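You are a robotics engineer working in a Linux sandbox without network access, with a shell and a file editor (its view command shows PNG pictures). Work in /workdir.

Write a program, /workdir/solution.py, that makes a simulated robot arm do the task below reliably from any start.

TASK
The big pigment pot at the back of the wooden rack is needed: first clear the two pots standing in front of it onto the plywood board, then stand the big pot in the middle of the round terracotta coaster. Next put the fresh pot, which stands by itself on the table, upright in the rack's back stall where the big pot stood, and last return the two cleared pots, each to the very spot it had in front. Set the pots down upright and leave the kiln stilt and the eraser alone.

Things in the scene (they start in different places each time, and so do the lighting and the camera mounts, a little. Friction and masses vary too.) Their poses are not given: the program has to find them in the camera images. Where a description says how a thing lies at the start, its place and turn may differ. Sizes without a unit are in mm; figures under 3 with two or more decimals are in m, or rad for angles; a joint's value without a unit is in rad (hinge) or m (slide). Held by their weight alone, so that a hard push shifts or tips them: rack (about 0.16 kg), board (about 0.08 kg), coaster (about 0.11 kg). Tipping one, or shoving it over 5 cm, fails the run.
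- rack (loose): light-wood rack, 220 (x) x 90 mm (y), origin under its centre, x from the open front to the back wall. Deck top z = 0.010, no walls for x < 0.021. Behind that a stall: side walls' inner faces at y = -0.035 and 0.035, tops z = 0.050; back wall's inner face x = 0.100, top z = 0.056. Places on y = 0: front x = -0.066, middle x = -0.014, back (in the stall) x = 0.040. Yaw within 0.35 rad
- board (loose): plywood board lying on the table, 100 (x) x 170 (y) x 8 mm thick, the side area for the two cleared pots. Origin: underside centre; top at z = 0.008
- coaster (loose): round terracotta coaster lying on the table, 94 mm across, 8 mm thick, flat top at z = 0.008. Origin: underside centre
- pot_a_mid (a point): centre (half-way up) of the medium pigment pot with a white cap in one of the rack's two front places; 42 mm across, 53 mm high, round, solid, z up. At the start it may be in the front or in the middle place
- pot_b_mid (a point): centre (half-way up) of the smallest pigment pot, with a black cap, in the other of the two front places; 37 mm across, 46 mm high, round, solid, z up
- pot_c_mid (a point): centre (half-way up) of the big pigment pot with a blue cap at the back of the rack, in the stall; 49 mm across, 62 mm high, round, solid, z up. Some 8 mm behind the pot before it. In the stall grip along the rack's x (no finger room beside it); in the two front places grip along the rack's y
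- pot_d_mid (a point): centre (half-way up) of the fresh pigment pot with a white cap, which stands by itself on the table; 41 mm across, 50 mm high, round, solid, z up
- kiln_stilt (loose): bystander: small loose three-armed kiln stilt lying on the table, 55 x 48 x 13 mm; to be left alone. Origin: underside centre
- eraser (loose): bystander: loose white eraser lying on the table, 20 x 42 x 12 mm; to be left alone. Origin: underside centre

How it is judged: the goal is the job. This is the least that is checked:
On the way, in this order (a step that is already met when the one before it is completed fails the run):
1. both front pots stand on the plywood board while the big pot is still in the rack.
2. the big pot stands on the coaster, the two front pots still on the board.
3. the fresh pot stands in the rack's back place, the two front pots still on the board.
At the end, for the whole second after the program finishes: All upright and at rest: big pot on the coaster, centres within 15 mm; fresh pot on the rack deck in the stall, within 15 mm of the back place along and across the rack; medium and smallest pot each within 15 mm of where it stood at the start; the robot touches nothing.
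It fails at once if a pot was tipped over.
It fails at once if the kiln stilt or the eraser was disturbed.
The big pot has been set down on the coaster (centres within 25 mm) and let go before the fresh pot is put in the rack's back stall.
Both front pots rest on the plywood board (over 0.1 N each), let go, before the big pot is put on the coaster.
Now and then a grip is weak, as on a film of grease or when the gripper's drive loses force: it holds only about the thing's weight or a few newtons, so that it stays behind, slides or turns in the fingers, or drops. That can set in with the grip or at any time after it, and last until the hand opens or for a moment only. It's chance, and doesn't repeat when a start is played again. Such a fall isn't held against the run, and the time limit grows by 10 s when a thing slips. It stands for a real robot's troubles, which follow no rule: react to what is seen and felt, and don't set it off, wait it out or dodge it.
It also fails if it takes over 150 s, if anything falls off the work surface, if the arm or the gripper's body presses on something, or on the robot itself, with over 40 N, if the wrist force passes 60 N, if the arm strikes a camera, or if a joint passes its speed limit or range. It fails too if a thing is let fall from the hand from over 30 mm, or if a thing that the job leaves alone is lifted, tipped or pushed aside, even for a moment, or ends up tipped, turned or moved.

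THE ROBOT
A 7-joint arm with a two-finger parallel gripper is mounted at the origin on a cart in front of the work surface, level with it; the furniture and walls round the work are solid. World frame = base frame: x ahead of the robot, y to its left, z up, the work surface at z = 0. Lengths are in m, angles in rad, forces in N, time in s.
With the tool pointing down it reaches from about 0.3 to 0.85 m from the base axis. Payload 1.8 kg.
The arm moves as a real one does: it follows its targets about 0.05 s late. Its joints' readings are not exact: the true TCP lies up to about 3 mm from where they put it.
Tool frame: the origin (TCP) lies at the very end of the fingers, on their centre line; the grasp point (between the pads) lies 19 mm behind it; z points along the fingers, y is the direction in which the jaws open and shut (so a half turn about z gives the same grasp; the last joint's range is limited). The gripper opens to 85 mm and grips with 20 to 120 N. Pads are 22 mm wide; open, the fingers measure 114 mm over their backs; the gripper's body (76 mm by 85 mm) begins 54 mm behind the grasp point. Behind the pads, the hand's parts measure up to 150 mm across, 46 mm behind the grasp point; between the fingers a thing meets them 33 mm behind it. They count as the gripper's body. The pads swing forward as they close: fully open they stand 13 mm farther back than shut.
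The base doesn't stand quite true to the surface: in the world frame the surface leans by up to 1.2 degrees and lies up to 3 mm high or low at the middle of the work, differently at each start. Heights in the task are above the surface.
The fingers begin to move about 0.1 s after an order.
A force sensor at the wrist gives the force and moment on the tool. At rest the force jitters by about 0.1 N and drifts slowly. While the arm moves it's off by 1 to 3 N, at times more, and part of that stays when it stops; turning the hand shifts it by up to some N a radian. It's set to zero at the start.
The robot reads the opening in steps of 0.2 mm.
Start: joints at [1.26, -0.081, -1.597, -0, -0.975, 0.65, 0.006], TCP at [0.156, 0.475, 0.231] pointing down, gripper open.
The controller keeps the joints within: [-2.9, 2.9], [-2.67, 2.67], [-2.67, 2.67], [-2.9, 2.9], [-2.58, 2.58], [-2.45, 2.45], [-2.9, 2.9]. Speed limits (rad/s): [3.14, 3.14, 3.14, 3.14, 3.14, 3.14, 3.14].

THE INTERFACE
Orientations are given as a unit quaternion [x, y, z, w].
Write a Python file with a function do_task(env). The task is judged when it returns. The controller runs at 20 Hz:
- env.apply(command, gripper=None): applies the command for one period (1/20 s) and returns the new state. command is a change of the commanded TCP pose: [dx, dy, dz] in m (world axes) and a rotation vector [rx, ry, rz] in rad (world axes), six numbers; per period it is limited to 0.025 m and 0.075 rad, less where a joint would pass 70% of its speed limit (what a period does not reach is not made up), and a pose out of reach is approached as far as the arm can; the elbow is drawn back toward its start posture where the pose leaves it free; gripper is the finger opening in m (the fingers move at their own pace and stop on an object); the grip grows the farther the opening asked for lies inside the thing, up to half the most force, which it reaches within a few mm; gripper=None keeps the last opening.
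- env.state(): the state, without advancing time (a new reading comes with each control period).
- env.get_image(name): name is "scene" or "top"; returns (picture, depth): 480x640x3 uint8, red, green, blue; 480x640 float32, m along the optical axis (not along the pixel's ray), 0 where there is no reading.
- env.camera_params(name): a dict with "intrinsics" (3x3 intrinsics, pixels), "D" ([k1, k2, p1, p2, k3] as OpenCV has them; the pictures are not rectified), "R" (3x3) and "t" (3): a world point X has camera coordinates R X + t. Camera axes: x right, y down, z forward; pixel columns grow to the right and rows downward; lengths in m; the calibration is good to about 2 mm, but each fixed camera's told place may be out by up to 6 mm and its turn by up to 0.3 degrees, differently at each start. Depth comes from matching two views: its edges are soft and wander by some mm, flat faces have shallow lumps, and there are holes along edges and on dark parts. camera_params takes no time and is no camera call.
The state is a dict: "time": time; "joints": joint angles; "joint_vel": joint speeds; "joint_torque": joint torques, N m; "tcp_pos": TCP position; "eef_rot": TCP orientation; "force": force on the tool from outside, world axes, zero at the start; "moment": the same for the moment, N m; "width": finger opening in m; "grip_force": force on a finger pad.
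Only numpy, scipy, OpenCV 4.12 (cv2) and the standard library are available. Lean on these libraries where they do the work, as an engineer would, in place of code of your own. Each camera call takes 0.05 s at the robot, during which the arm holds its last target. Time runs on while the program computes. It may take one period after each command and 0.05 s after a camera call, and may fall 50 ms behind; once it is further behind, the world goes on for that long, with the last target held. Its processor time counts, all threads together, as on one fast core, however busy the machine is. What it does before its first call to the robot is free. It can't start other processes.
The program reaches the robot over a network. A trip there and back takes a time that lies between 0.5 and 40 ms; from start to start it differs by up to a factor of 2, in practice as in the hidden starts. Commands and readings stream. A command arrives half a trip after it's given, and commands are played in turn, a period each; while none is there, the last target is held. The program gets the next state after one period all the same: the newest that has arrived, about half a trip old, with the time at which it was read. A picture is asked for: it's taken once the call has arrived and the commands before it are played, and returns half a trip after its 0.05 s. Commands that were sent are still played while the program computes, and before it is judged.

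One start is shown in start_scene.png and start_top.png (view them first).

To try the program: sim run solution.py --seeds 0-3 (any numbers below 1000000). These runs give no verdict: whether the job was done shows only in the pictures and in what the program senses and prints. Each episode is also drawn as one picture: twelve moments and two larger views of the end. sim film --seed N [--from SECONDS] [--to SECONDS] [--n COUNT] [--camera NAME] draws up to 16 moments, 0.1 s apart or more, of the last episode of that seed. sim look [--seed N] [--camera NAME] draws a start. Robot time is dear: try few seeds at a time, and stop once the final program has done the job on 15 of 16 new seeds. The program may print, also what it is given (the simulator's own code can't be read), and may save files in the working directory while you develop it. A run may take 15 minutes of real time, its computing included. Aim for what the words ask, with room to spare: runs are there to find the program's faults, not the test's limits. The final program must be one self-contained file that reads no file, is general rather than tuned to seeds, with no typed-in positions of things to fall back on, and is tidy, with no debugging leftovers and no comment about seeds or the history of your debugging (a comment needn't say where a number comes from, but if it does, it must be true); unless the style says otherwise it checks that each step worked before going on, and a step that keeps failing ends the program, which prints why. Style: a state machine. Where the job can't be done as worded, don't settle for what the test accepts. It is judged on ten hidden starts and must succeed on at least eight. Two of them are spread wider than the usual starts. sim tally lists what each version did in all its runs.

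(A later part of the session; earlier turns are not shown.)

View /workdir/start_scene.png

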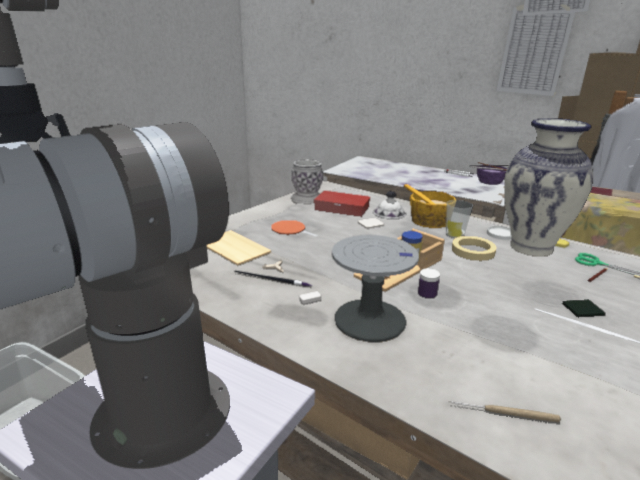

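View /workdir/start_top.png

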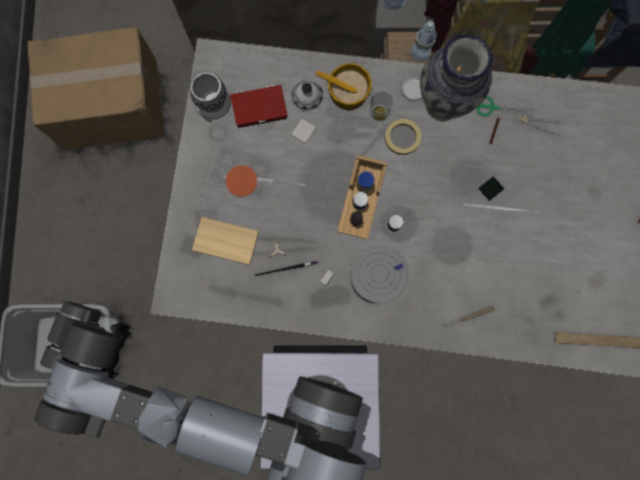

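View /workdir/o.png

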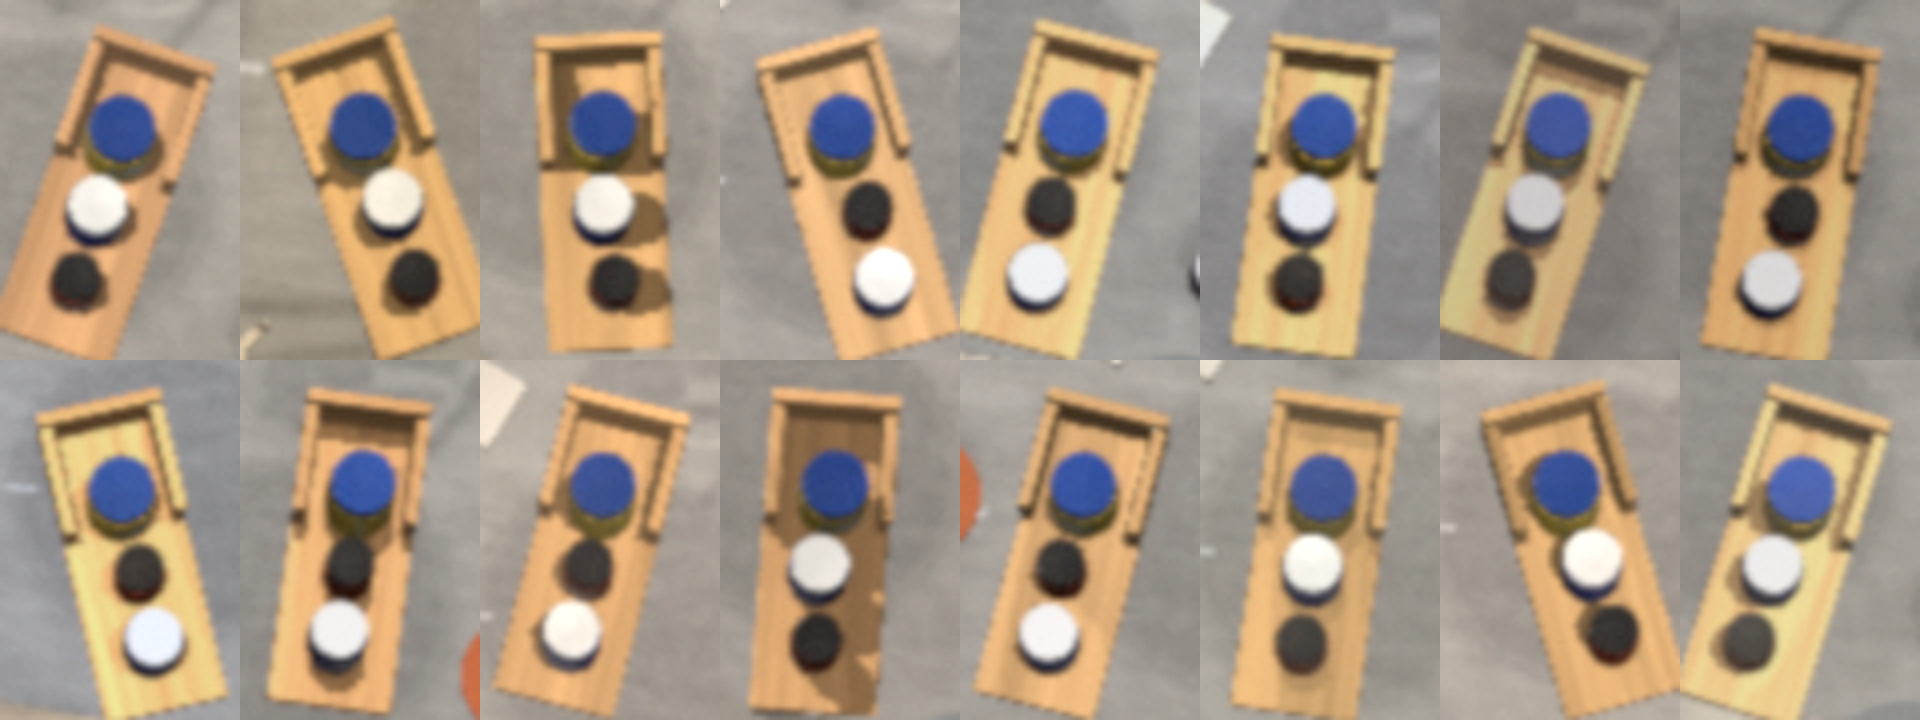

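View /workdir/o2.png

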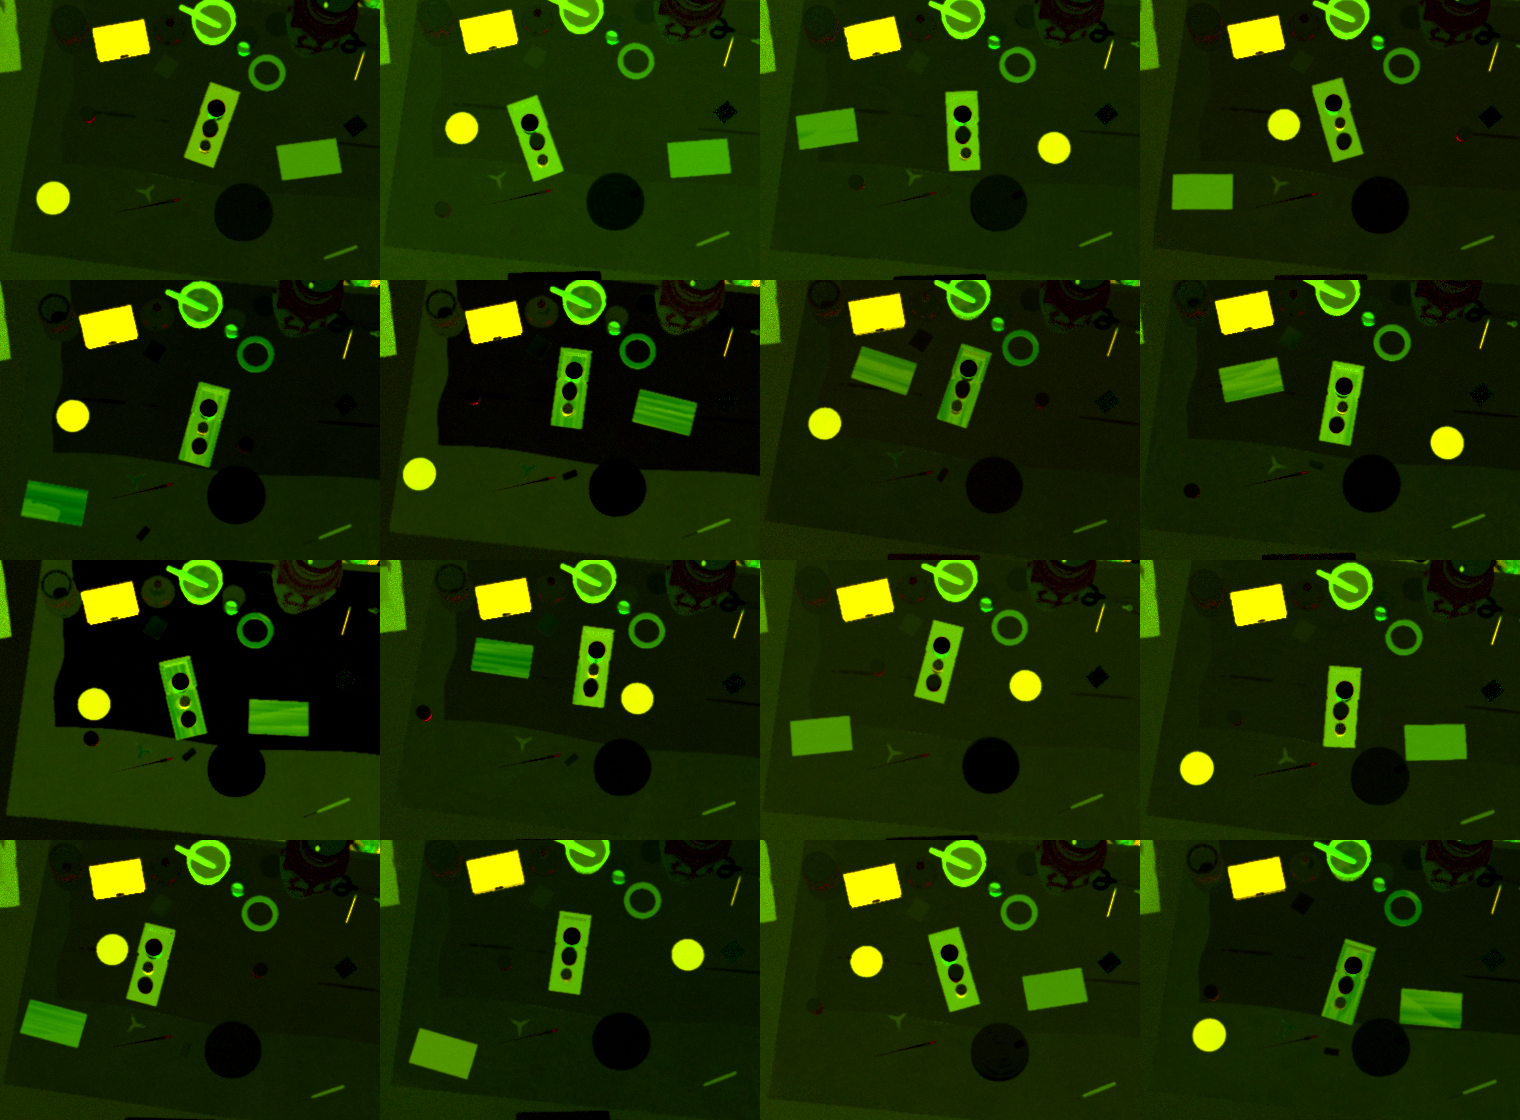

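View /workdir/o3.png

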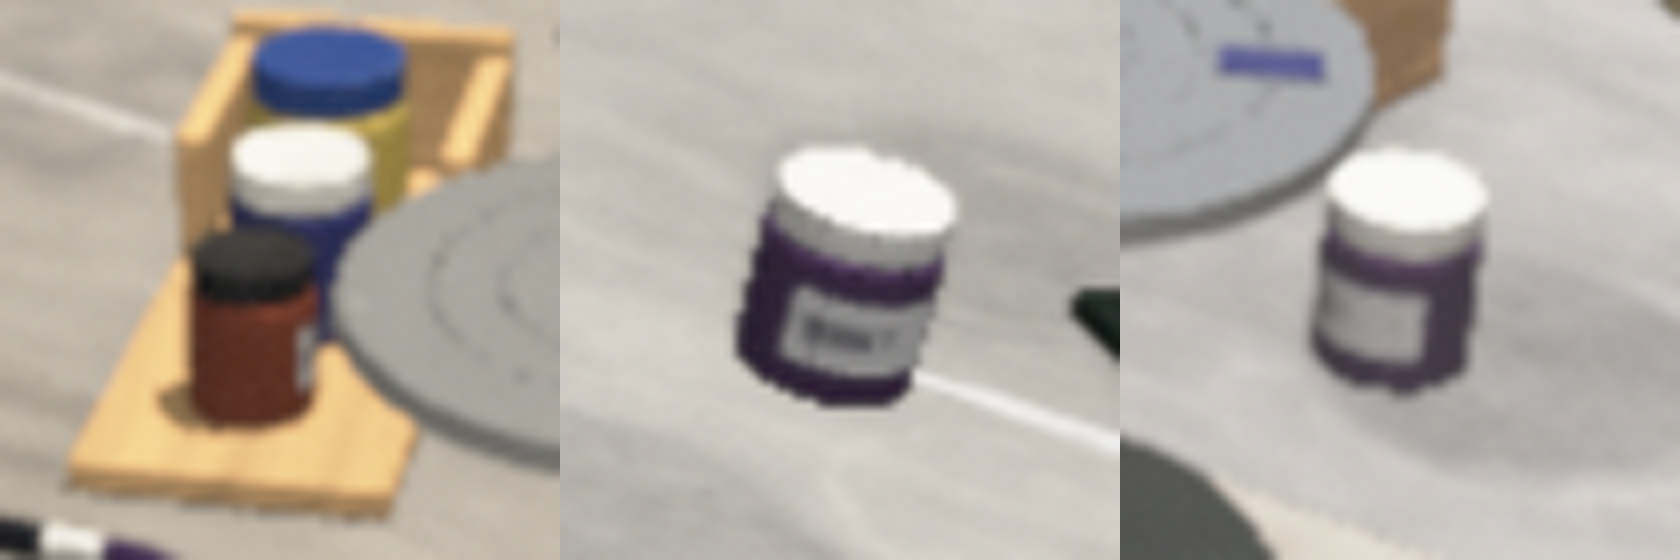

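```bash
cd /workdir; cat > solution.py <<'E'
"""Swap the big pigment pot at the back of the rack for the fresh one.

A state machine runs six transfers. Each is planned from a fresh top-camera picture, felt
through the fingers and the wrist while it runs, and checked in the next picture.

All geometry is in the table frame: the base frame tilted and raised to lie in the work
surface. A hand pose is (x, y, z, yaw, roll, lean) of the TCP; zero roll and lean point the
fingers straight down, and lean turns the hand about the jaws' axis.
"""
from dataclasses import dataclass

import cv2
import numpy as np
from scipy import ndimage, optimize, sparse
from scipy.sparse.csgraph import dijkstra
from scipy.spatial.transform import Rotation

cv2.setNumThreads(1)

# Things
DECK_TOP, BOARD_TOP, COASTER_TOP = 0.010, 0.008, 0.008
RACK_SIZE, BOARD_SIZE, COASTER_RADIUS = (0.220, 0.090), (0.100, 0.170), 0.047
FRONT_X, MIDDLE_X, BACK_X = -0.066, -0.014, 0.040
STALL_X, STALL_HALF, BACK_WALL_X = 0.021, 0.035, 0.100
SIDE_WALL_TOP, BACK_WALL_TOP = 0.050, 0.056
CAP_SHARE = 0.92            # a cap's diameter as a share of its pot's

# Motion
PERIOD = 0.05
FAST, CARRY_SPEED, NEAR_SPEED = 0.42, 0.20, 0.10
TURN_RATE = 1.25
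CARRY_HEIGHT = 0.058        # of the carried pot's underside: low, so a lost pot lands upright
GRIP_DEPTH = 0.037          # of the TCP below the pot's top
JAW_PLAY = 0.026            # opening beyond the pot's diameter
SQUEEZE = 0.012             # opening asked for inside the pot's diameter
TOUCH_FORCE = 3.0
MAX_TRIES = 4
PLACE_TOLERANCE = 0.009

# Map of the table within reach: rows run along x, columns along y
CELL = 0.004
MAP_ORIGIN = np.array([0.18, -0.60])
MAP_SHAPE = (180, 310)
MAP_XY = MAP_ORIGIN + CELL * np.stack(np.indices(MAP_SHAPE), axis=-1)
TALL = 0.085                # things above this reach the wide part of the hand


class StepFailed(Exception):
    """The job cannot go on; the message says why."""


@dataclass(eq=False)
class Pot:
    name: str
    cap: str
    diameter: float
    height: float
    xy: np.ndarray = None
    base: float = 0.0       # height of what it stands on

    @property
    def radius(self):
        return self.diameter / 2


def unit(angle):
    return np.stack([np.cos(angle), np.sin(angle)], axis=-1)


def to_table(pose, local):
    """Points given in a planar pose's (x, y, yaw) frame, in the table frame."""
    c, s = unit(pose[2])
    return pose[:2] + np.asarray(local) @ np.array([[c, s], [-s, c]])


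def to_local(pose, points):
    c, s = unit(pose[2])
    return (np.asarray(points) - pose[:2]) @ np.array([[c, -s], [s, c]])


def distance(a, b):
    return np.linalg.norm(np.asarray(a) - b, axis=-1)


def box_distance(points, low, high):
    return np.linalg.norm(points - np.clip(points, low, high), axis=-1)


def bearing(xy):
    return np.arctan2(xy[1], xy[0])


def same_grip_near(yaw, reference):
    """The yaw that gives the same grip (a half turn does) and lies nearest the reference."""
    return yaw + np.pi * np.round((reference - yaw) / np.pi)


def map_at(grid, xy):
    """A map's values at table points."""
    cells = (np.atleast_2d(xy) - MAP_ORIGIN) / CELL
    return ndimage.map_coordinates(grid, cells.T, order=1, mode="nearest")


def distance_map(mask):
    if not mask.any():
        return np.ones(MAP_SHAPE)
    return CELL * ndimage.distance_transform_edt(~mask)


# ---------------------------------------------------------------- seeing

class Camera:
    """The top camera, with its pose in the table frame once `level` has been called."""

    def __init__(self, env):
        self.env = env
        params = env.camera_params("top")
        self.K, self.D, self.R, self.t = (
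            np.array(params[key], float) for key in ("intrinsics", "D", "R", "t"))
        pixels = np.indices((640, 480), dtype=np.float32).T.reshape(-1, 1, 2)
        rays = cv2.undistortPoints(pixels, self.K, self.D).reshape(480, 640, 2)
        self.rays = np.dstack([rays, np.ones((480, 640), np.float32)])

    @property
    def centre(self):
        return -self.t @ self.R

    def capture(self, count=2):
        """Mean picture and smoothed depth (0 where unknown) of a few frames."""
        frames = [self.env.get_image("top") for _ in range(count)]
        picture = np.mean([f[0] for f in frames], axis=0, dtype=np.float32) + 1
        depths = np.array([f[1] for f in frames])
        depth = depths.sum(axis=0) / np.maximum((depths > 0).sum(axis=0), 1)
        return picture, cv2.medianBlur(depth.astype(np.float32), 3)

    def cloud(self, depth):
        seen = depth > 0
        return (self.rays[seen] * depth[seen, None] - self.t) @ self.R

    def level(self, depth):
        """Fit the work surface and move into its frame; returns that frame's turn and origin."""
        points = self.cloud(depth)[::3]
        reach = np.hypot(points[:, 0], points[:, 1])
        points = points[(points[:, 0] > 0.3) & (reach < 0.85) & (abs(points[:, 2]) < 0.035)]
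        if len(points) < 2000:
            raise StepFailed("the work surface is not in view")
        middle = np.append(points[:, :2].mean(axis=0), 0)
        design = np.c_[(points - middle)[:, :2], np.ones(len(points))]
        slope_x, slope_y, seen_z = optimize.least_squares(
            lambda c: design @ c - points[:, 2], np.zeros(3), lambda c: design,
            loss="cauchy", f_scale=0.006).x
        turn = Rotation.from_rotvec([slope_y, -slope_x, 0])
        pivot = middle - turn.apply(middle)
        self.t = self.t + self.R @ (pivot + [0, 0, seen_z])
        self.R = self.R @ turn.as_matrix()
        # The camera's own height is less certain than the surface's, so most of the
        # height seen is put down to the camera.
        return turn, pivot + [0, 0, np.clip(0.3 * seen_z, -0.003, 0.003)]

    def correct(self, error):
        """Take out an error (where a thing is seen minus where it is)."""
        self.t = self.t + self.R @ error

    def sample(self, image, points):
        pixels = cv2.projectPoints(points @ self.R.T + self.t, np.zeros(3), np.zeros(3),
                                   self.K, self.D)[0].reshape(-1, 2)
        return ndimage.map_coordinates(image, pixels.T[::-1], order=1, mode="nearest")

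    def rectify(self, image, origin, row_step, column_step, shape):
        """The image resampled on a plane grid in space."""
        grid_to_ray = np.c_[self.R @ column_step, self.R @ row_step, self.R @ origin + self.t]
        maps = cv2.initUndistortRectifyMap(self.K, self.D, np.linalg.inv(grid_to_ray),
                                           np.eye(3), shape[::-1], cv2.CV_32FC1)
        return cv2.remap(image, *maps, cv2.INTER_LINEAR, borderMode=cv2.BORDER_REPLICATE)

    def to_map(self, image, height):
        return self.rectify(image, np.append(MAP_ORIGIN, height), np.array([CELL, 0, 0]),
                            np.array([0, CELL, 0]), MAP_SHAPE)


@dataclass
class Outline:
    """The rim of an upright prism: points, outward normals, and the heights it spans."""
    points: np.ndarray
    normals: np.ndarray
    bottom: float
    top: np.ndarray

    @staticmethod
    def circle(radius, bottom, top):
        normals = unit(np.linspace(0, 2 * np.pi, 36, endpoint=False))
        return Outline(radius * normals, normals, bottom, top)

    @staticmethod
    def rectangle(size, top):
        along = np.linspace(-0.9, 0.9, 16)[:, None]
        sides = np.array([[1, 0], [0, 1], [-1, 0], [0, -1]])
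        points = np.vstack([(n + along * n[::-1]) * size / 2 for n in sides])
        return Outline(points, np.repeat(sides, len(along), axis=0), 0.0, top)


def rack_outline():
    outline = Outline.rectangle(RACK_SIZE, DECK_TOP)
    x = outline.points[:, 0]
    outline.top = np.select([x > BACK_WALL_X, x > STALL_X], [BACK_WALL_TOP, SIDE_WALL_TOP], DECK_TOP)
    return outline


class View:
    """One look at the table, and the detectors that work on it."""

    def __init__(self, camera, picture, depth):
        self.camera, self.picture, self.depth = camera, picture, depth
        red, green, blue = cv2.split(picture)
        self.points = camera.cloud(depth)
        bright = np.median(camera.to_map(blue, 0))
        # Colour ratios hold across shadows.
        warmth, redness = np.log(red / blue), np.log(red / green)
        warmth -= np.median(camera.to_map(warmth, 0))
        self.terracotta = np.clip(redness / 0.3 - 1, 0, 1)
        self.wood = np.clip(warmth / 0.35 - 0.3, 0, 1) * (1 - self.terracotta)
        self.caps = {"white": np.clip(blue / bright - 0.7, 0, 1),
                     "blue": np.clip(-warmth - 0.1, 0, 0.6) / 0.6 * np.clip(2 * blue / bright - 0.3, 0, 1),
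                     "black": np.clip(1.4 - 1.6 * green / bright, 0, 1)}

    def snap(self, feature, outline, guess):
        """Move an outline's (x, y[, yaw]) onto the feature's edge; also returns the contrast."""
        scale = np.array([0.004, 0.004, 0.04])[:len(guess)]

        def contrast(step):
            pose = np.append(guess + step * scale, 0)[:3]
            points = to_table(pose, outline.points)
            normals = to_table(pose, outline.normals) - pose[:2]
            faces_camera = np.sum(normals * (self.camera.centre[:2] - points), axis=1) > 0
            z = np.where(faces_camera, outline.bottom, outline.top)
            inside, outside = self.camera.sample(feature, np.vstack(
                [np.c_[points + gap * normals, z] for gap in (-0.0025, 0.0025)])).reshape(2, -1)
            return np.mean(np.tanh(2 * (inside - outside)))

        start = np.zeros(len(guess))
        best = optimize.minimize(lambda step: -contrast(step), start, method="Nelder-Mead", options={
            "initial_simplex": np.vstack([start, np.eye(len(guess))]), "xatol": 0.05, "fatol": 1e-3})
        return guess + best.x * scale, -best.fun

    def match(self, grid, gap, reach):
        """How well a shape fits at each map cell; `gap` gives a point's distance from the shape."""
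        half = int(reach / CELL) + 4
        gaps = gap(CELL * (np.stack(np.indices((2 * half + 1,) * 2), axis=-1) - half))
        inside, rim = gaps <= 0, (gaps > 0.003) & (gaps < 0.014)
        return cv2.filter2D(grid, -1, (inside / inside.sum() - rim / rim.sum()).astype(np.float32))

    def find_slab(self, name, size, outline, yaws, allowed=True):
        """Pose of a wooden rectangle."""
        grid, half = self.camera.to_map(self.wood, DECK_TOP), np.array(size) / 2
        scores = allowed * np.array([self.match(
            grid, lambda p: box_distance(to_local(np.array([0, 0, yaw]), p), -half, half),
            np.hypot(*half)) for yaw in yaws])
        turn, row, column = np.unravel_index(scores.argmax(), scores.shape)
        pose, contrast = self.snap(self.wood, outline, np.append(MAP_XY[row, column], yaws[turn]))
        if contrast < 0.5:
            raise StepFailed(f"the {name} is not to be seen")
        return pose

    def find_coaster(self):
        scores = self.match(self.camera.to_map(self.terracotta, COASTER_TOP),
                            lambda p: distance(p, 0) - COASTER_RADIUS, COASTER_RADIUS)
        xy, contrast = self.snap(self.terracotta, Outline.circle(COASTER_RADIUS, 0, COASTER_TOP),
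                                 MAP_XY.reshape(-1, 2)[scores.argmax()])
        if contrast < 0.5:
            raise StepFailed("the coaster is not to be seen")
        return xy

    def find_pot(self, pot, base_at, allowed):
        """Where, in the allowed part of the map, the pot stands upright; None if it doesn't."""
        feature, radius = self.caps[pot.cap], CAP_SHARE * pot.radius
        scores = allowed * self.match(self.camera.to_map(feature, pot.height + BOARD_TOP),
                                      lambda p: distance(p, 0) - radius, radius)
        peaks = (scores == ndimage.maximum_filter(scores, 7)) & (scores > 0.25)
        for guess in MAP_XY[peaks][np.argsort(-scores[peaks])][:8]:
            base = base_at(guess)
            top = base + pot.height
            # The black cap merges with its dark body; the others stand out from theirs.
            outline = Outline.circle(radius, base if pot.cap == "black" else top, top)
            xy, contrast = self.snap(feature, outline, guess)
            heights = self.points[distance(self.points[:, :2], xy) < 0.7 * radius, 2]
            raised = len(heights) < 5 or abs(np.percentile(heights, 75) - top) < 0.022
            if contrast > 0.45 and raised:
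                return xy
        return None

    def height_map(self, hand_xy):
        """Height of what stands in each map cell, without the arm."""
        points = self.points
        along = np.clip(points[:, :2] @ hand_xy / (hand_xy @ hand_xy), 0, 1)
        on_arm = (distance(points[:, :2], np.outer(along, hand_xy)) < 0.16) & (points[:, 2] > 0.17)
        cells = np.rint((points[:, :2] - MAP_ORIGIN) / CELL).astype(int)
        keep = ~on_arm & np.all((cells >= 0) & (cells < MAP_SHAPE), axis=1)
        heights = np.zeros(MAP_SHAPE, np.float32)
        np.maximum.at(heights, tuple(cells[keep].T), points[keep, 2])
        return cv2.medianBlur(heights, 3)

    def oddments(self):
        """Map cells holding small things, too flat for the depth, that differ from the table."""
        red = self.camera.to_map(self.picture[..., 0], 0.006)
        table = cv2.medianBlur(np.clip(red, 0, 255).astype(np.uint8), 21) + 1.0
        return ndimage.binary_opening(abs(np.log(red / table)) > 0.16, np.ones((2, 2)))

    def mirror_offset(self, background, position, rotation):
        """How far along the jaws' axis the dark hand's line of symmetry is seen from its own."""
        step, half, search = 0.0005, 180, 80
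        darkness = np.clip((0.6 - self.picture[..., 0] / background[..., 0]) / 0.25, 0, 1)
        across, along = rotation.apply([[0, step, 0], [0, 0, -step]])
        hand = self.camera.rectify(darkness, position - (half + search) * across, along, across,
                                   (150, 2 * (half + search) + 1))
        scores = cv2.matchTemplate(hand, cv2.flip(hand[:, search:-search], 1), cv2.TM_CCOEFF_NORMED)[0]
        return (scores.argmax() - search) * step / 2, scores.max()


class Table:
    """What is known to be where, and the planning that follows from it."""

    def __init__(self, view, hand_xy):
        self.medium = Pot("medium pot", "white", 0.042, 0.053)
        self.small = Pot("smallest pot", "black", 0.037, 0.046)
        self.big = Pot("big pot", "blue", 0.049, 0.062)
        self.fresh = Pot("fresh pot", "white", 0.041, 0.050)
        self.pots = [self.medium, self.small, self.big, self.fresh]

        self.coaster = view.find_coaster()
        self.board = view.find_slab("board", BOARD_SIZE, Outline.rectangle(BOARD_SIZE, BOARD_TOP),
                                    np.arange(-np.pi / 2, np.pi / 2, 0.1))
        self.rack = view.find_slab("rack", RACK_SIZE, rack_outline(), np.arange(-0.7, 0.71, 0.07),
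                                   distance(MAP_XY, self.board[:2]) > 0.08)
        on_rack = self.rack_distance(MAP_XY) == 0
        for pot in self.pots:
            pot.xy = view.find_pot(pot, self.base_at, ~on_rack if pot is self.fresh else on_rack)
            if pot.xy is None:
                raise StepFailed(f"the {pot.name} is not to be seen")
            pot.base = self.base_at(pot.xy)

        modelled = (self.rack_distance(MAP_XY) < 0.02) | (distance(MAP_XY, self.fresh.xy) < 0.04)
        self.heights = view.height_map(hand_xy)
        self.heights[modelled & (self.heights < 0.11)] = 0
        self.from_tall = distance_map(self.heights > TALL)
        self.from_clutter = distance_map(self.heights > 0.035)
        modelled |= (self.board_distance(MAP_XY) < 0.012) | (distance(MAP_XY, self.coaster) < 0.06)
        self.from_oddments = distance_map(view.oddments() & ~modelled)

    def rack_distance(self, points):
        half = np.array(RACK_SIZE) / 2
        return box_distance(to_local(self.rack, points), -half, half)

    def board_distance(self, points):
        half = np.array(BOARD_SIZE) / 2
        return box_distance(to_local(self.board, points), -half, half)

    def base_at(self, xy):
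        if self.rack_distance(xy) == 0:
            return DECK_TOP
        if self.board_distance(xy) == 0:
            return BOARD_TOP
        return COASTER_TOP if distance(xy, self.coaster) < COASTER_RADIUS else 0.0

    def update(self, view):
        """Follow the rack, the board and the coaster, should they have been nudged."""
        for pose, feature, outline in (
                (self.rack, view.wood, rack_outline()),
                (self.board, view.wood, Outline.rectangle(BOARD_SIZE, BOARD_TOP)),
                (self.coaster, view.terracotta, Outline.circle(COASTER_RADIUS, 0, COASTER_TOP))):
            found, contrast = view.snap(feature, outline, pose)
            if contrast > 0.5:
                pose[:] = found

    def locate(self, view, pot, radius):
        """Look for a pot standing within `radius` of where it should be; True if found."""
        allowed = distance(MAP_XY, pot.xy) < radius
        for other in self.pots:
            if other is not pot:
                allowed &= distance(MAP_XY, other.xy) > other.radius
        xy = view.find_pot(pot, self.base_at, allowed)
        if xy is not None:
            pot.xy, pot.base = xy, self.base_at(xy)
        return xy is not None

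    def room(self, points, without):
        """Distance to the nearest wall, pot or clutter that a low finger or pot would meet."""
        local = to_local(self.rack, points)
        local[:, 1] = abs(local[:, 1])
        corner = np.array(RACK_SIZE) / 2
        gaps = [map_at(self.from_clutter, points),
                box_distance(local, [STALL_X, STALL_HALF], corner),
                box_distance(local, [BACK_WALL_X, 0], corner)]
        gaps += [distance(points, pot.xy) - pot.radius for pot in self.pots if pot is not without]
        return np.min(gaps, axis=0)

    def hand_room(self, pot, xy, yaw):
        """Least clearance of the open hand round a pot at xy."""
        x, y = unit(yaw), unit(yaw + np.pi / 2)
        reach = pot.radius + JAW_PLAY / 2
        fingers = np.array([xy + side * out * y + edge * x for side in (-1, 1)
                            for out in (reach, reach + 0.016) for edge in (-0.012, 0, 0.012)])
        knuckles = np.array([xy + side * 0.075 * y + edge * x for side in (-1, 1) for edge in (-0.02, 0.02)])
        return min(self.room(fingers, pot).min(),
                   self.room(knuckles, pot).min() + 0.015,
                   map_at(self.from_oddments, fingers).min() + 0.010,
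                   map_at(self.from_tall, knuckles).min() - 0.005)

    def grip_yaw(self, pot, xy, preferred):
        """The hand's yaw for taking or leaving a pot at xy, close to the preferred one."""
        along, across = to_local(self.rack, xy)
        if abs(across) < 0.015 and FRONT_X - 0.015 < along < BACK_WALL_X:
            yaws = self.rack[2] + (np.pi / 2 if along > STALL_X else 0) + np.pi * np.arange(-1, 2)
        else:
            yaws = preferred + np.linspace(-np.pi, np.pi, 49)
        yaws = yaws[abs(yaws - bearing(xy)) < 2.4]
        return max(yaws, key=lambda yaw: min(self.hand_room(pot, xy, yaw), 0.025)
                   - 0.002 * abs(yaw - preferred))

    def board_spot(self, pot, side):
        """A spot well inside one half of the board that keeps the hand off tall things."""
        local = np.array([[x, side * y] for x in (0, -0.008, 0.008, -0.016, 0.016)
                          for y in (0.040, 0.034, 0.048)])
        spots = to_table(self.board, local)
        return spots[np.argmax(np.minimum(map_at(self.from_tall, spots) - 0.065,
                                          np.minimum(self.room(spots, pot), 0.04)))]

    def safe_height(self, start, end):
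        """A TCP height that clears everything along a straight way."""
        way = np.linspace(start, end, 40)
        near = distance(MAP_XY[self.heights > TALL][:, None], way).min(axis=1, initial=1) < 0.11
        return self.heights[self.heights > TALL][near].max(initial=TALL) + 0.04

    def route(self, pot, goal):
        """A way for the carried pot that keeps clear of things and does not pass over oddments."""
        points = MAP_XY[::2, ::2].reshape(-1, 2)
        gap = np.minimum(self.room(points, pot) - pot.radius, map_at(self.from_tall, points) - 0.065)
        reach = distance(points, 0)
        cost = (1 + 20 * np.exp(-np.maximum(gap, -0.03) / 0.010)
                + 4 * np.exp(-(map_at(self.from_oddments, points) / 0.04) ** 2)
                + 20 * ((reach < 0.36) | (reach > 0.80)))
        index = np.arange(len(points)).reshape(MAP_XY[::2, ::2].shape[:2])
        inner = index[2:-2, 2:-2].ravel()
        hops = [(0, 1), (1, 0), (1, 1), (1, -1), (1, 2), (2, 1), (1, -2), (2, -1)]
        tails = np.tile(inner, len(hops))
        heads = np.concatenate([inner + rows * index.shape[1] + columns for rows, columns in hops])
        weights = distance(points[tails], points[heads]) * (cost[tails] + cost[heads])
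        graph = sparse.csr_matrix((weights, (tails, heads)), shape=(len(points),) * 2)
        node, last = distance(points, pot.xy).argmin(), distance(points, goal).argmin()
        following = dijkstra(graph, directed=False, indices=last, return_predecessors=True)[1]
        way = []
        while following[node] >= 0:
            node = following[node]
            way.append(points[node])
        return np.array([pot.xy, *way[:-1], goal])


# ---------------------------------------------------------------- moving

class Arm:
    """Smooth motion between hand poses in the table frame."""

    def __init__(self, env, turn, origin):
        self.env, self.turn, self.origin = env, turn, origin
        self.state = env.state()
        self.pose = self.measured(bearing(self.state["tcp_pos"]))

    @staticmethod
    def rotation(pose):
        return Rotation.from_euler("ZXY", pose[3:]) * Rotation.from_euler("x", np.pi)

    def measured(self, near_yaw):
        hand = self.turn.inv() * Rotation.from_quat(self.state["eef_rot"])
        angles = (hand * Rotation.from_euler("x", np.pi)).as_euler("ZXY")
        angles[0] += 2 * np.pi * np.round((near_yaw - angles[0]) / (2 * np.pi))
        return np.r_[self.turn.inv().apply(self.state["tcp_pos"] - self.origin), angles]

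    def step(self, pose, opening=None):
        change = [pose[:3] - self.pose[:3], (self.rotation(pose) * self.rotation(self.pose).inv()).as_rotvec()]
        self.state = self.env.apply(self.turn.apply(change).ravel(), opening)
        self.pose = np.array(pose, float)

    def wait(self, periods, opening=None):
        for _ in range(periods):
            self.step(self.pose, opening)

    def move(self, waypoints, speed, opening=None, stop=None):
        """Pass through poses, rounding the corners; False if `stop` cut the move short."""
        poses = np.vstack([self.pose, *waypoints])
        legs = np.diff(poses, axis=0)
        durations = np.maximum(distance(legs[:, :3], 0) / speed, distance(legs[:, 3:], 0) / TURN_RATE)
        times = np.r_[0, np.cumsum(durations)]
        window = np.hanning(11 if speed > NEAR_SPEED else 8)[1:-1]
        ticks = PERIOD * np.arange(2 - len(window), times[-1] / PERIOD + len(window))
        track = np.transpose([np.convolve(np.interp(ticks, times, axis), window / window.sum(), "valid")
                              for axis in poses.T])
        for pose in track:
            self.step(pose, opening)
            if stop is not None and stop():
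                return False
        return True

    def at_height(self, z):
        return np.r_[self.pose[:2], z, self.pose[3:]]

    def settle(self):
        """Come to rest and make up for whatever the controller did not reach."""
        goal = self.pose
        for _ in range(3):
            self.wait(3)
            for _ in range(20):
                if abs(self.state["joint_vel"]).max() < 0.015:
                    break
                self.wait(1)
            reached = self.measured(goal[3])
            if distance(reached[:3], goal[:3]) < 0.0015 and distance(reached[3:], goal[3:]) < 0.007:
                return
            self.pose = reached
            self.move([goal], NEAR_SPEED)
        if distance(reached[:3], goal[:3]) > 0.005:
            raise StepFailed(f"the arm cannot reach {np.round(goal[:3], 3)}")

    def force(self):
        """The wrist force at rest."""
        readings = []
        for _ in range(3):
            self.wait(1)
            readings.append(self.state["force"])
        return np.mean(readings, axis=0)

    def set_jaws(self, opening):
        """Order an opening and wait until the fingers have stopped."""
        self.wait(4, opening)
        for _ in range(30):
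            before = self.state["width"]
            self.wait(1)
            if abs(self.state["width"] - before) < 0.0003:
                break

    def lower_until_touch(self, legs):
        """Go down by (height, speed) legs until something bears the hand; True if it does."""
        rest = self.force()[2]
        for floor, speed in legs:
            while self.pose[2] > floor:
                self.step(self.at_height(self.pose[2] - speed * PERIOD))
                if self.state["force"][2] - rest > TOUCH_FORCE:
                    self.step(self.at_height(self.pose[2] + 1.5 * speed * PERIOD))
                    return True
        return False


def hand_at(xy, z, yaw, lean=0.0):
    return np.r_[xy, z, yaw, 0.0, lean]


# ---------------------------------------------------------------- the job

@dataclass
class Transfer:
    pot: Pot
    where: str
    goal: object            # returns the spot, as the table is now
    tries: int = 0


class Job:
    """The state machine: each state is a method that returns the next one."""

    def __init__(self, env):
        self.env = env
        self.camera = Camera(env)
        self.arm = self.table = self.view = self.lookout = None
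        self.transfers, self.goal, self.route, self.goal_yaw = [], None, None, None

    def run(self):
        state = self.survey
        while state is not None:
            state = state()

    def say(self, text):
        print(f"{self.arm.state['time']:6.1f} s  {text}")

    @property
    def pot(self):
        return self.transfers[0].pot

    def look(self):
        return View(self.camera, *self.camera.capture())

    def travel(self, pose, opening=None):
        """Take the empty hand up, across and down to a pose."""
        arm = self.arm
        z = self.table.safe_height(arm.pose[:2], pose[:2])
        arm.move([arm.at_height(max(z, arm.pose[2])), np.r_[pose[:2], max(z, pose[2]), pose[3:]], pose],
                 FAST, opening)

    def withdraw(self):
        """Go to where the arm hides nothing from the camera."""
        swing = bearing(self.lookout)
        self.travel(hand_at(self.lookout[:2], self.lookout[2], np.clip(self.arm.pose[3], swing - 2, swing + 1)))

    def holding(self):
        return self.arm.state["width"] > self.pot.diameter - 0.6 * SQUEEZE

    # States

    def survey(self):
        """Find the surface and the things on it."""
        picture, depth = self.camera.capture(3)
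        self.arm = Arm(self.env, *self.camera.level(depth))
        self.lookout = self.arm.pose[:3].copy()
        self.view = View(self.camera, picture, depth)
        self.table = Table(self.view, self.lookout[:2])
        return self.calibrate

    def calibrate(self):
        """Show the camera the open hand, leaning two ways, to measure the camera's offset."""
        arm, camera, table = self.arm, self.camera, self.table
        z = table.safe_height(table.rack[:2] / 2, table.rack[:2])
        red = camera.to_map(self.view.picture[..., 0], z)
        dark = ndimage.gaussian_filter((red < 0.6 * np.median(red)).astype(float), 0.05 / CELL)
        unfit = 10 * dark + distance(MAP_XY, table.rack[:2]) + (table.from_tall < 0.14)
        unfit += abs(distance(MAP_XY, 0) - 0.58) > 0.05
        spot = np.append(MAP_XY.reshape(-1, 2)[unfit.argmin()], z)
        ray = spot - camera.centre

        axes, offsets = [], []
        for turn in (-0.8, 0.8, -1.1, 1.1):
            yaw = bearing(spot) + turn
            # This roll puts the camera in the hand's plane of symmetry.
            roll = np.arctan2(ray[:2] @ unit(yaw + np.pi / 2), -ray[2])
            arm.move([np.r_[spot, yaw, roll, -0.8]], 0.3)
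            arm.settle()
            view, pose = self.look(), arm.measured(yaw)
            offset, symmetry = view.mirror_offset(self.view.picture, pose[:3], arm.rotation(pose))
            if symmetry > 0.8:
                axes.append(arm.rotation(pose).apply([0, 1, 0])[:2])
                offsets.append(offset)
            if len(axes) > 1 and np.linalg.svd(axes)[1][-1] > 0.5:
                break
        else:
            raise StepFailed("the camera cannot make out the hand")
        error = np.linalg.lstsq(np.array(axes), offsets, rcond=None)[0]
        camera.correct(np.append(error, 0))
        self.say(f"camera offset {np.round(1000 * error, 1)} mm")
        arm.move([hand_at(spot[:2], z, bearing(spot))], FAST)
        self.view = View(camera, self.view.picture, self.view.depth)
        self.table = Table(self.view, self.lookout[:2])
        return self.plan

    def plan(self):
        """List the six transfers."""
        table = self.table
        front, middle = sorted([table.medium, table.small], key=lambda p: to_local(table.rack, p.xy)[0])
        homes = {pot: pot.xy.copy() for pot in (front, middle)}
        far_side = -np.sign(to_local(table.board, table.rack[:2])[1]) or 1
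        self.transfers = [
            Transfer(front, "on the board", lambda: table.board_spot(front, far_side)),
            Transfer(middle, "on the board", lambda: table.board_spot(middle, -far_side)),
            Transfer(table.big, "on the coaster", lambda: table.coaster),
            Transfer(table.fresh, "in the stall", lambda: to_table(table.rack, [BACK_X, 0])),
            Transfer(middle, "back in the middle place", lambda: homes[middle]),
            Transfer(front, "back in the front place", lambda: homes[front])]
        return self.grasp

    def grasp(self):
        """Plan the transfer, go down round the pot and close the jaws."""
        arm, table, pot, transfer = self.arm, self.table, self.pot, self.transfers[0]
        transfer.tries += 1
        if transfer.tries > MAX_TRIES:
            raise StepFailed(f"{MAX_TRIES} tries did not get the {pot.name} {transfer.where}")
        self.goal = transfer.goal().copy()
        self.route = table.route(pot, self.goal)
        yaw = table.grip_yaw(pot, pot.xy, table.grip_yaw(pot, self.goal, bearing(pot.xy)))
        self.goal_yaw = table.grip_yaw(pot, self.goal, yaw)

        top = pot.base + pot.height
        self.travel(hand_at(pot.xy, top + 0.03, yaw), pot.diameter + JAW_PLAY)
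        arm.settle()
        rest = arm.force()
        if not arm.move([arm.at_height(top - GRIP_DEPTH)], 0.07,
                        stop=lambda: distance(arm.state["force"], rest) > 6):
            self.say(f"the fingers met something above the {pot.name}")
            return self.retreat
        arm.set_jaws(pot.diameter - SQUEEZE)
        if abs(arm.state["width"] - pot.diameter) > 0.006:
            self.say(f"the jaws did not close on the {pot.name}")
            return self.release
        return self.carry

    def carry(self):
        """Lift the pot and take it along the route, minding the grip."""
        arm, pot = self.arm, self.pot
        z = CARRY_HEIGHT + pot.height - GRIP_DEPTH
        covered = np.r_[0, np.cumsum(distance(self.route[1:], self.route[:-1]))]
        share = np.clip(1.4 * covered / max(covered[-1], 1e-6) - 0.2, 0, 1)
        yaws = arm.pose[3] + share * (self.goal_yaw - arm.pose[3])
        arm.move([arm.at_height(z)], NEAR_SPEED)
        arm.wait(2)
        if self.holding():
            arm.move([hand_at(xy, z, yaw) for xy, yaw in zip(self.route, yaws)], CARRY_SPEED,
                     stop=lambda: not self.holding())
        if not self.holding():
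            self.say(f"the {pot.name} slipped out of the fingers")
            pot.xy = arm.pose[:2]
            return self.retreat
        return self.set_down

    def set_down(self):
        """Lower the pot until it stands."""
        arm, pot = self.arm, self.pot
        z = self.table.base_at(arm.pose[:2]) + pot.height - GRIP_DEPTH
        arm.settle()
        if not arm.lower_until_touch([(z + 0.007, 0.035), (z - 0.007, 0.012)]):
            self.say(f"the {pot.name} was not felt to touch down")
        pot.xy = arm.pose[:2]
        return self.release

    def release(self):
        """Open the jaws and rise clear of the pot."""
        self.arm.set_jaws(self.pot.diameter + JAW_PLAY)
        return self.retreat

    def retreat(self):
        """Rise straight up and leave the camera's view."""
        self.arm.move([self.arm.at_height(max(self.arm.pose[2], 0.095))], 0.15)
        self.withdraw()
        return self.inspect

    def inspect(self):
        """See where the pots stand, and go on, try again or finish."""
        table, pot, transfer = self.table, self.pot, self.transfers[0]
        self.view = self.look()
        table.update(self.view)
        for other in table.pots:
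            if not (table.locate(self.view, other, 0.025) or table.locate(self.view, other, 0.3)):
                raise StepFailed(f"the {other.name} no longer stands upright")
        miss = distance(pot.xy, self.goal)
        if miss > PLACE_TOLERANCE:
            self.say(f"the {pot.name} stands {1000 * miss:.0f} mm from its goal")
            return self.grasp
        self.say(f"the {pot.name} stands {transfer.where}, {1000 * miss:.1f} mm off")
        self.transfers.pop(0)
        return self.grasp if self.transfers else None


def do_task(env):
    try:
        Job(env).run()
    except StepFailed as reason:
        print(f"Stopped: {reason}.")
    else:
        print("Done.")
E
cat > off.py <<'E'
import pickle,numpy as np,cv2,time,sys
import solution as S
class Env:
    def __init__(s,d): s.d=d;s.i=0
    def camera_params(s,n): return s.d[n+'_p']
    def get_image(s,n): s.i+=1; return s.d[n][s.i%4]
    def state(s): return s.d['state']
osn=S.View.snap; cs=[]
def sn(self,*a):
    r=osn(self,*a); cs.append(round(r[1],2)); return r
S.View.snap=sn
ims=[]
for k in range(16):
    cs.clear()
    j=S.Job(Env(pickle.load(open(f'data/s{k}.pkl','rb')))); t=time.process_time()
    try: j.survey()
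    except S.StepFailed as e: print(k,e,cs); continue
    T=j.table; t1=time.process_time()-t
    print(k,f'{t1:.2f}',np.round(T.rack,3),[np.round(S.to_local(T.rack,p.xy)*1e3,1).tolist() for p in T.pots[:3]],np.round(T.fresh.xy,2),np.round(T.board,2),np.round(T.coaster,2),[float(c) for c in cs])
    im=np.clip(j.camera.to_map(j.view.picture,0.01)*1.3,0,255).astype(np.uint8)[...,::-1].copy()
    im[T.from_tall==0]//=2; im[T.from_tall==0,2]=200; im[(T.from_clutter==0)&(T.from_tall>0)]=(0,150,255); im[T.from_oddments==0]=(255,0,255)
    im=cv2.resize(im,None,fx=2,fy=2)
    px=lambda p:(((np.asarray(p)-S.MAP_ORIGIN)/S.CELL*2+.5)[...,::-1]).astype(np.int32)
    j.plan()
    for i,tr in enumerate(j.transfers):
        p=tr.pot;g=tr.goal().copy();t=time.process_time();r=T.route(p,g)
        y=T.grip_yaw(p,p.xy,T.grip_yaw(p,g,S.bearing(p.xy)));gy=T.grip_yaw(p,g,y)
        print(f'   [{y:.2f} {gy:.2f} {T.hand_room(p,p.xy,y)*1e3:.0f} {T.hand_room(p,g,gy)*1e3:.0f}]',end='')
        cv2.polylines(im,[px(r)],False,[(0,255,0),(0,160,0),(255,0,0),(255,255,0),(0,255,255),(255,255,255)][i],1)
        for c,a in ((p.xy,y),(g,gy)): cv2.polylines(im,[px([c+.05*S.unit(a+np.pi/2),c-.05*S.unit(a+np.pi/2)])],False,(0,0,255),1)
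        p.xy=g
    print(f' {time.process_time()-t:.2f}')
    ims.append(im[::-1,::-1])
for b in (0,1): cv2.imwrite(f'o{b}.png',np.vstack([np.hstack(ims[b*7+i:b*7+i+3]) for i in (0,3,6)]))
E
python3 off.py
```

```text
0 0.91 [ 0.613 -0.081 -0.342] [[-15.0, 1.5], [-66.3, -2.3], [38.7, 2.9]] [0.64 0.27] [ 0.52 -0.36  0.13] [0.41 0.36] [0.68, 0.81, 0.9, 0.82, 0.79, 0.95, 0.35, 0.71]
   [-0.34 -0.34 27 63]   [-0.34 -0.73 24 31]   [1.23 1.23 8 25]   [1.23 1.23 32 10]   [-0.73 -0.34 31 24]   [-0.34 -0.34 63 27] 0.02
1 0.86 [0.541 0.06  0.326] [[-13.1, -1.4], [-67.3, 3.0], [38.0, 2.2]] [0.35 0.32] [ 0.48 -0.4   0.06] [0.58 0.27] [0.68, 0.79, 0.93, 0.84, 0.83, 0.95, 0.74]
   [0.33 0.33 29 51]   [0.33 0.85 22 27]   [-1.24 -1.24 9 28]   [1.90 1.90 37 10]   [0.85 0.33 27 22]   [0.33 0.33 51 29] 0.02
2 0.86 [ 0.579 -0.071  0.016] [[-15.1, 2.8], [-67.3, -3.7], [38.9, 1.0]] [0.44 0.23] [0.6  0.32 0.12] [ 0.53 -0.33] [0.66, 0.81, 0.92, 0.81, 0.8, 0.95, 0.62]
   [0.02 0.02 26 62]   [0.02 -0.64 24 25]   [-1.55 -1.55 8 102]   [1.59 1.59 40 10]   [-0.64 0.02 25 24]   [0.02 0.02 62 26] 0.02
3 0.82 [ 0.61  -0.058  0.262] [[-67.2, 1.9], [-13.8, -1.8], [40.8, 2.0]] [ 0.56 -0.41] [ 0.41  0.33 -0.01] [0.6 0.1] [0.59, 0.88, 0.92, 0.82, 0.85, 0.95, 0.68]
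   [0.26 0.26 33 81]   [0.26 0.79 23 25]   [-1.31 -1.31 6 33]   [-1.31 -1.31 58 11]   [0.79 0.26 25 23]   [0.26 0.26 81 33] 0.02
4 the board is not to be seen [np.float64(0.75), np.float64(0.44)]
5 0.87 [ 0.655 -0.043 -0.151] [[-14.8, 3.4], [-66.7, 2.6], [39.5, -1.4]] [0.63 0.24] [ 0.58 -0.31 -0.27] [0.42 0.39] [0.7, 0.79, 0.89, 0.83, 0.81, 0.95, 0.77]
   [-0.15 -0.15 29 74]   [-0.15 0.50 24 26]   [1.42 1.42 7 42]   [1.42 1.42 38 10]   [0.50 -0.15 26 24]   [-0.15 -0.15 74 29] 0.02
6 1.07 [ 0.652 -0.079 -0.304] [[-13.8, 0.7], [-67.7, -0.0], [40.5, 2.2]] [ 0.61 -0.3 ] [ 0.7   0.15 -0.29] [0.54 0.32] [0.76, 0.75, 0.83, 0.77, 0.69, 0.94, 0.69]
   [-0.30 -0.30 31 64]   [-0.30 -1.09 23 27]   [1.27 1.27 6 28]   [-1.87 -1.87 88 10]   [-1.09 -0.30 27 23]   [-0.30 -0.30 64 31] 0.02
7 0.97 [ 0.595 -0.088 -0.188] [[-65.3, 3.6], [-14.4, -3.4], [38.5, 2.4]] [0.36 0.32] [0.67 0.17 0.2 ] [ 0.48 -0.38] [0.75, 0.79, 0.92, 0.83, 0.84, 0.95, 0.74]
   [-0.19 -0.19 29 52]   [-0.19 -0.71 23 30]   [1.38 0.73 8 29]   [1.38 1.38 38 11]   [-0.71 -0.19 30 23]   [-0.19 -0.19 52 29] 0.02
8 0.81 [ 0.569 -0.026  0.2  ] [[-66.0, 1.3], [-15.6, -0.5], [37.7, -0.0]] [0.46 0.23] [ 0.51 -0.3  -0.08] [0.56 0.23] [0.74, 0.87, 0.92, 0.82, 0.82, 0.94, 0.73]
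   [0.20 0.20 28 56]   [0.20 0.72 25 25]   [-1.37 -0.72 9 31]   [2.82 1.77 24 10]   [0.72 0.20 25 25]   [0.20 0.20 56 28] 0.02
9 the board is not to be seen [np.float64(0.65), np.float64(0.47)]
10 0.85 [ 0.666 -0.025 -0.283] [[-66.4, -3.1], [-14.9, -1.7], [36.9, 1.8]] [0.65 0.15] [0.47 0.32 0.07] [ 0.6  -0.27] [0.61, 0.79, 0.9, 0.8, 0.71, 0.94, 0.64]
   [-0.28 -0.28 33 151]   [-0.28 -0.81 24 29]   [1.29 1.29 10 90]   [1.29 1.29 39 10]   [-0.81 -0.28 29 24]   [-0.28 -0.28 151 33] 0.02
11 0.84 [ 0.55  -0.063 -0.068] [[-15.2, 3.7], [-66.3, 1.1], [38.4, -2.6]] [0.52 0.23] [ 0.46 -0.33  0.03] [0.38 0.34] [0.81, 0.84, 0.92, 0.84, 0.81, 0.95, 0.63]
   [-0.07 -0.07 28 79]   [-0.07 0.72 24 29]   [-1.64 -0.59 8 26]   [1.11 1.50 26 11]   [0.72 -0.07 29 24]   [-0.07 -0.07 79 28] 0.02
12 0.83 [ 0.607  0.078 -0.228] [[-65.2, -2.1], [-14.1, 3.5], [40.2, 0.6]] [ 0.6  -0.23] [ 0.43  0.35 -0.23] [0.65 0.19] [0.62, 0.84, 0.91, 0.83, 0.83, 0.95, 0.71]
   [-0.23 -0.23 30 134]   [-0.23 0.56 23 25]   [1.34 1.34 6 61]   [-1.80 -1.80 90 11]   [0.56 -0.23 25 23]   [-0.23 -0.23 134 30] 0.02
13 the coaster is not to be seen [np.float64(0.37)]
14 0.87 [ 0.603 -0.041  0.254] [[-14.6, -0.6], [-65.7, -0.9], [38.6, 3.7]] [0.51 0.35] [ 0.54 -0.33  0.13] [0.64 0.21] [0.75, 0.78, 0.92, 0.81, 0.81, 0.95, 0.7]
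   [0.25 0.25 29 68]   [0.25 0.91 24 26]   [-1.32 -1.32 8 120]   [1.82 1.82 133 10]   [0.91 0.25 26 24]   [0.25 0.25 68 29] 0.02
15 0.83 [ 0.549 -0.075 -0.321] [[-14.6, 3.4], [-67.4, 4.2], [38.6, 0.5]] [0.52 0.31] [ 0.48 -0.31 -0.09] [0.41 0.32] [0.72, 0.73, 0.81, 0.78, 0.68, 0.95, 0.75]
   [-0.32 -0.32 17 34]   [-0.32 -1.11 24 28]   [1.25 1.25 8 32]   [1.25 1.25 26 10]   [-1.11 -0.32 28 24]   [-0.32 -0.32 34 17] 0.02
Traceback (most recent call last):
  File "/workdir/off.py", line 34, in <module>
    for b in (0,1): cv2.imwrite(f'o{b}.png',np.vstack([np.hstack(ims[b*7+i:b*7+i+3]) for i in (0,3,6)]))
                                                       ~~~~~~~~~^^^^^^^^^^^^^^^^^^^^
ValueError: need at least one array to concatenate
```

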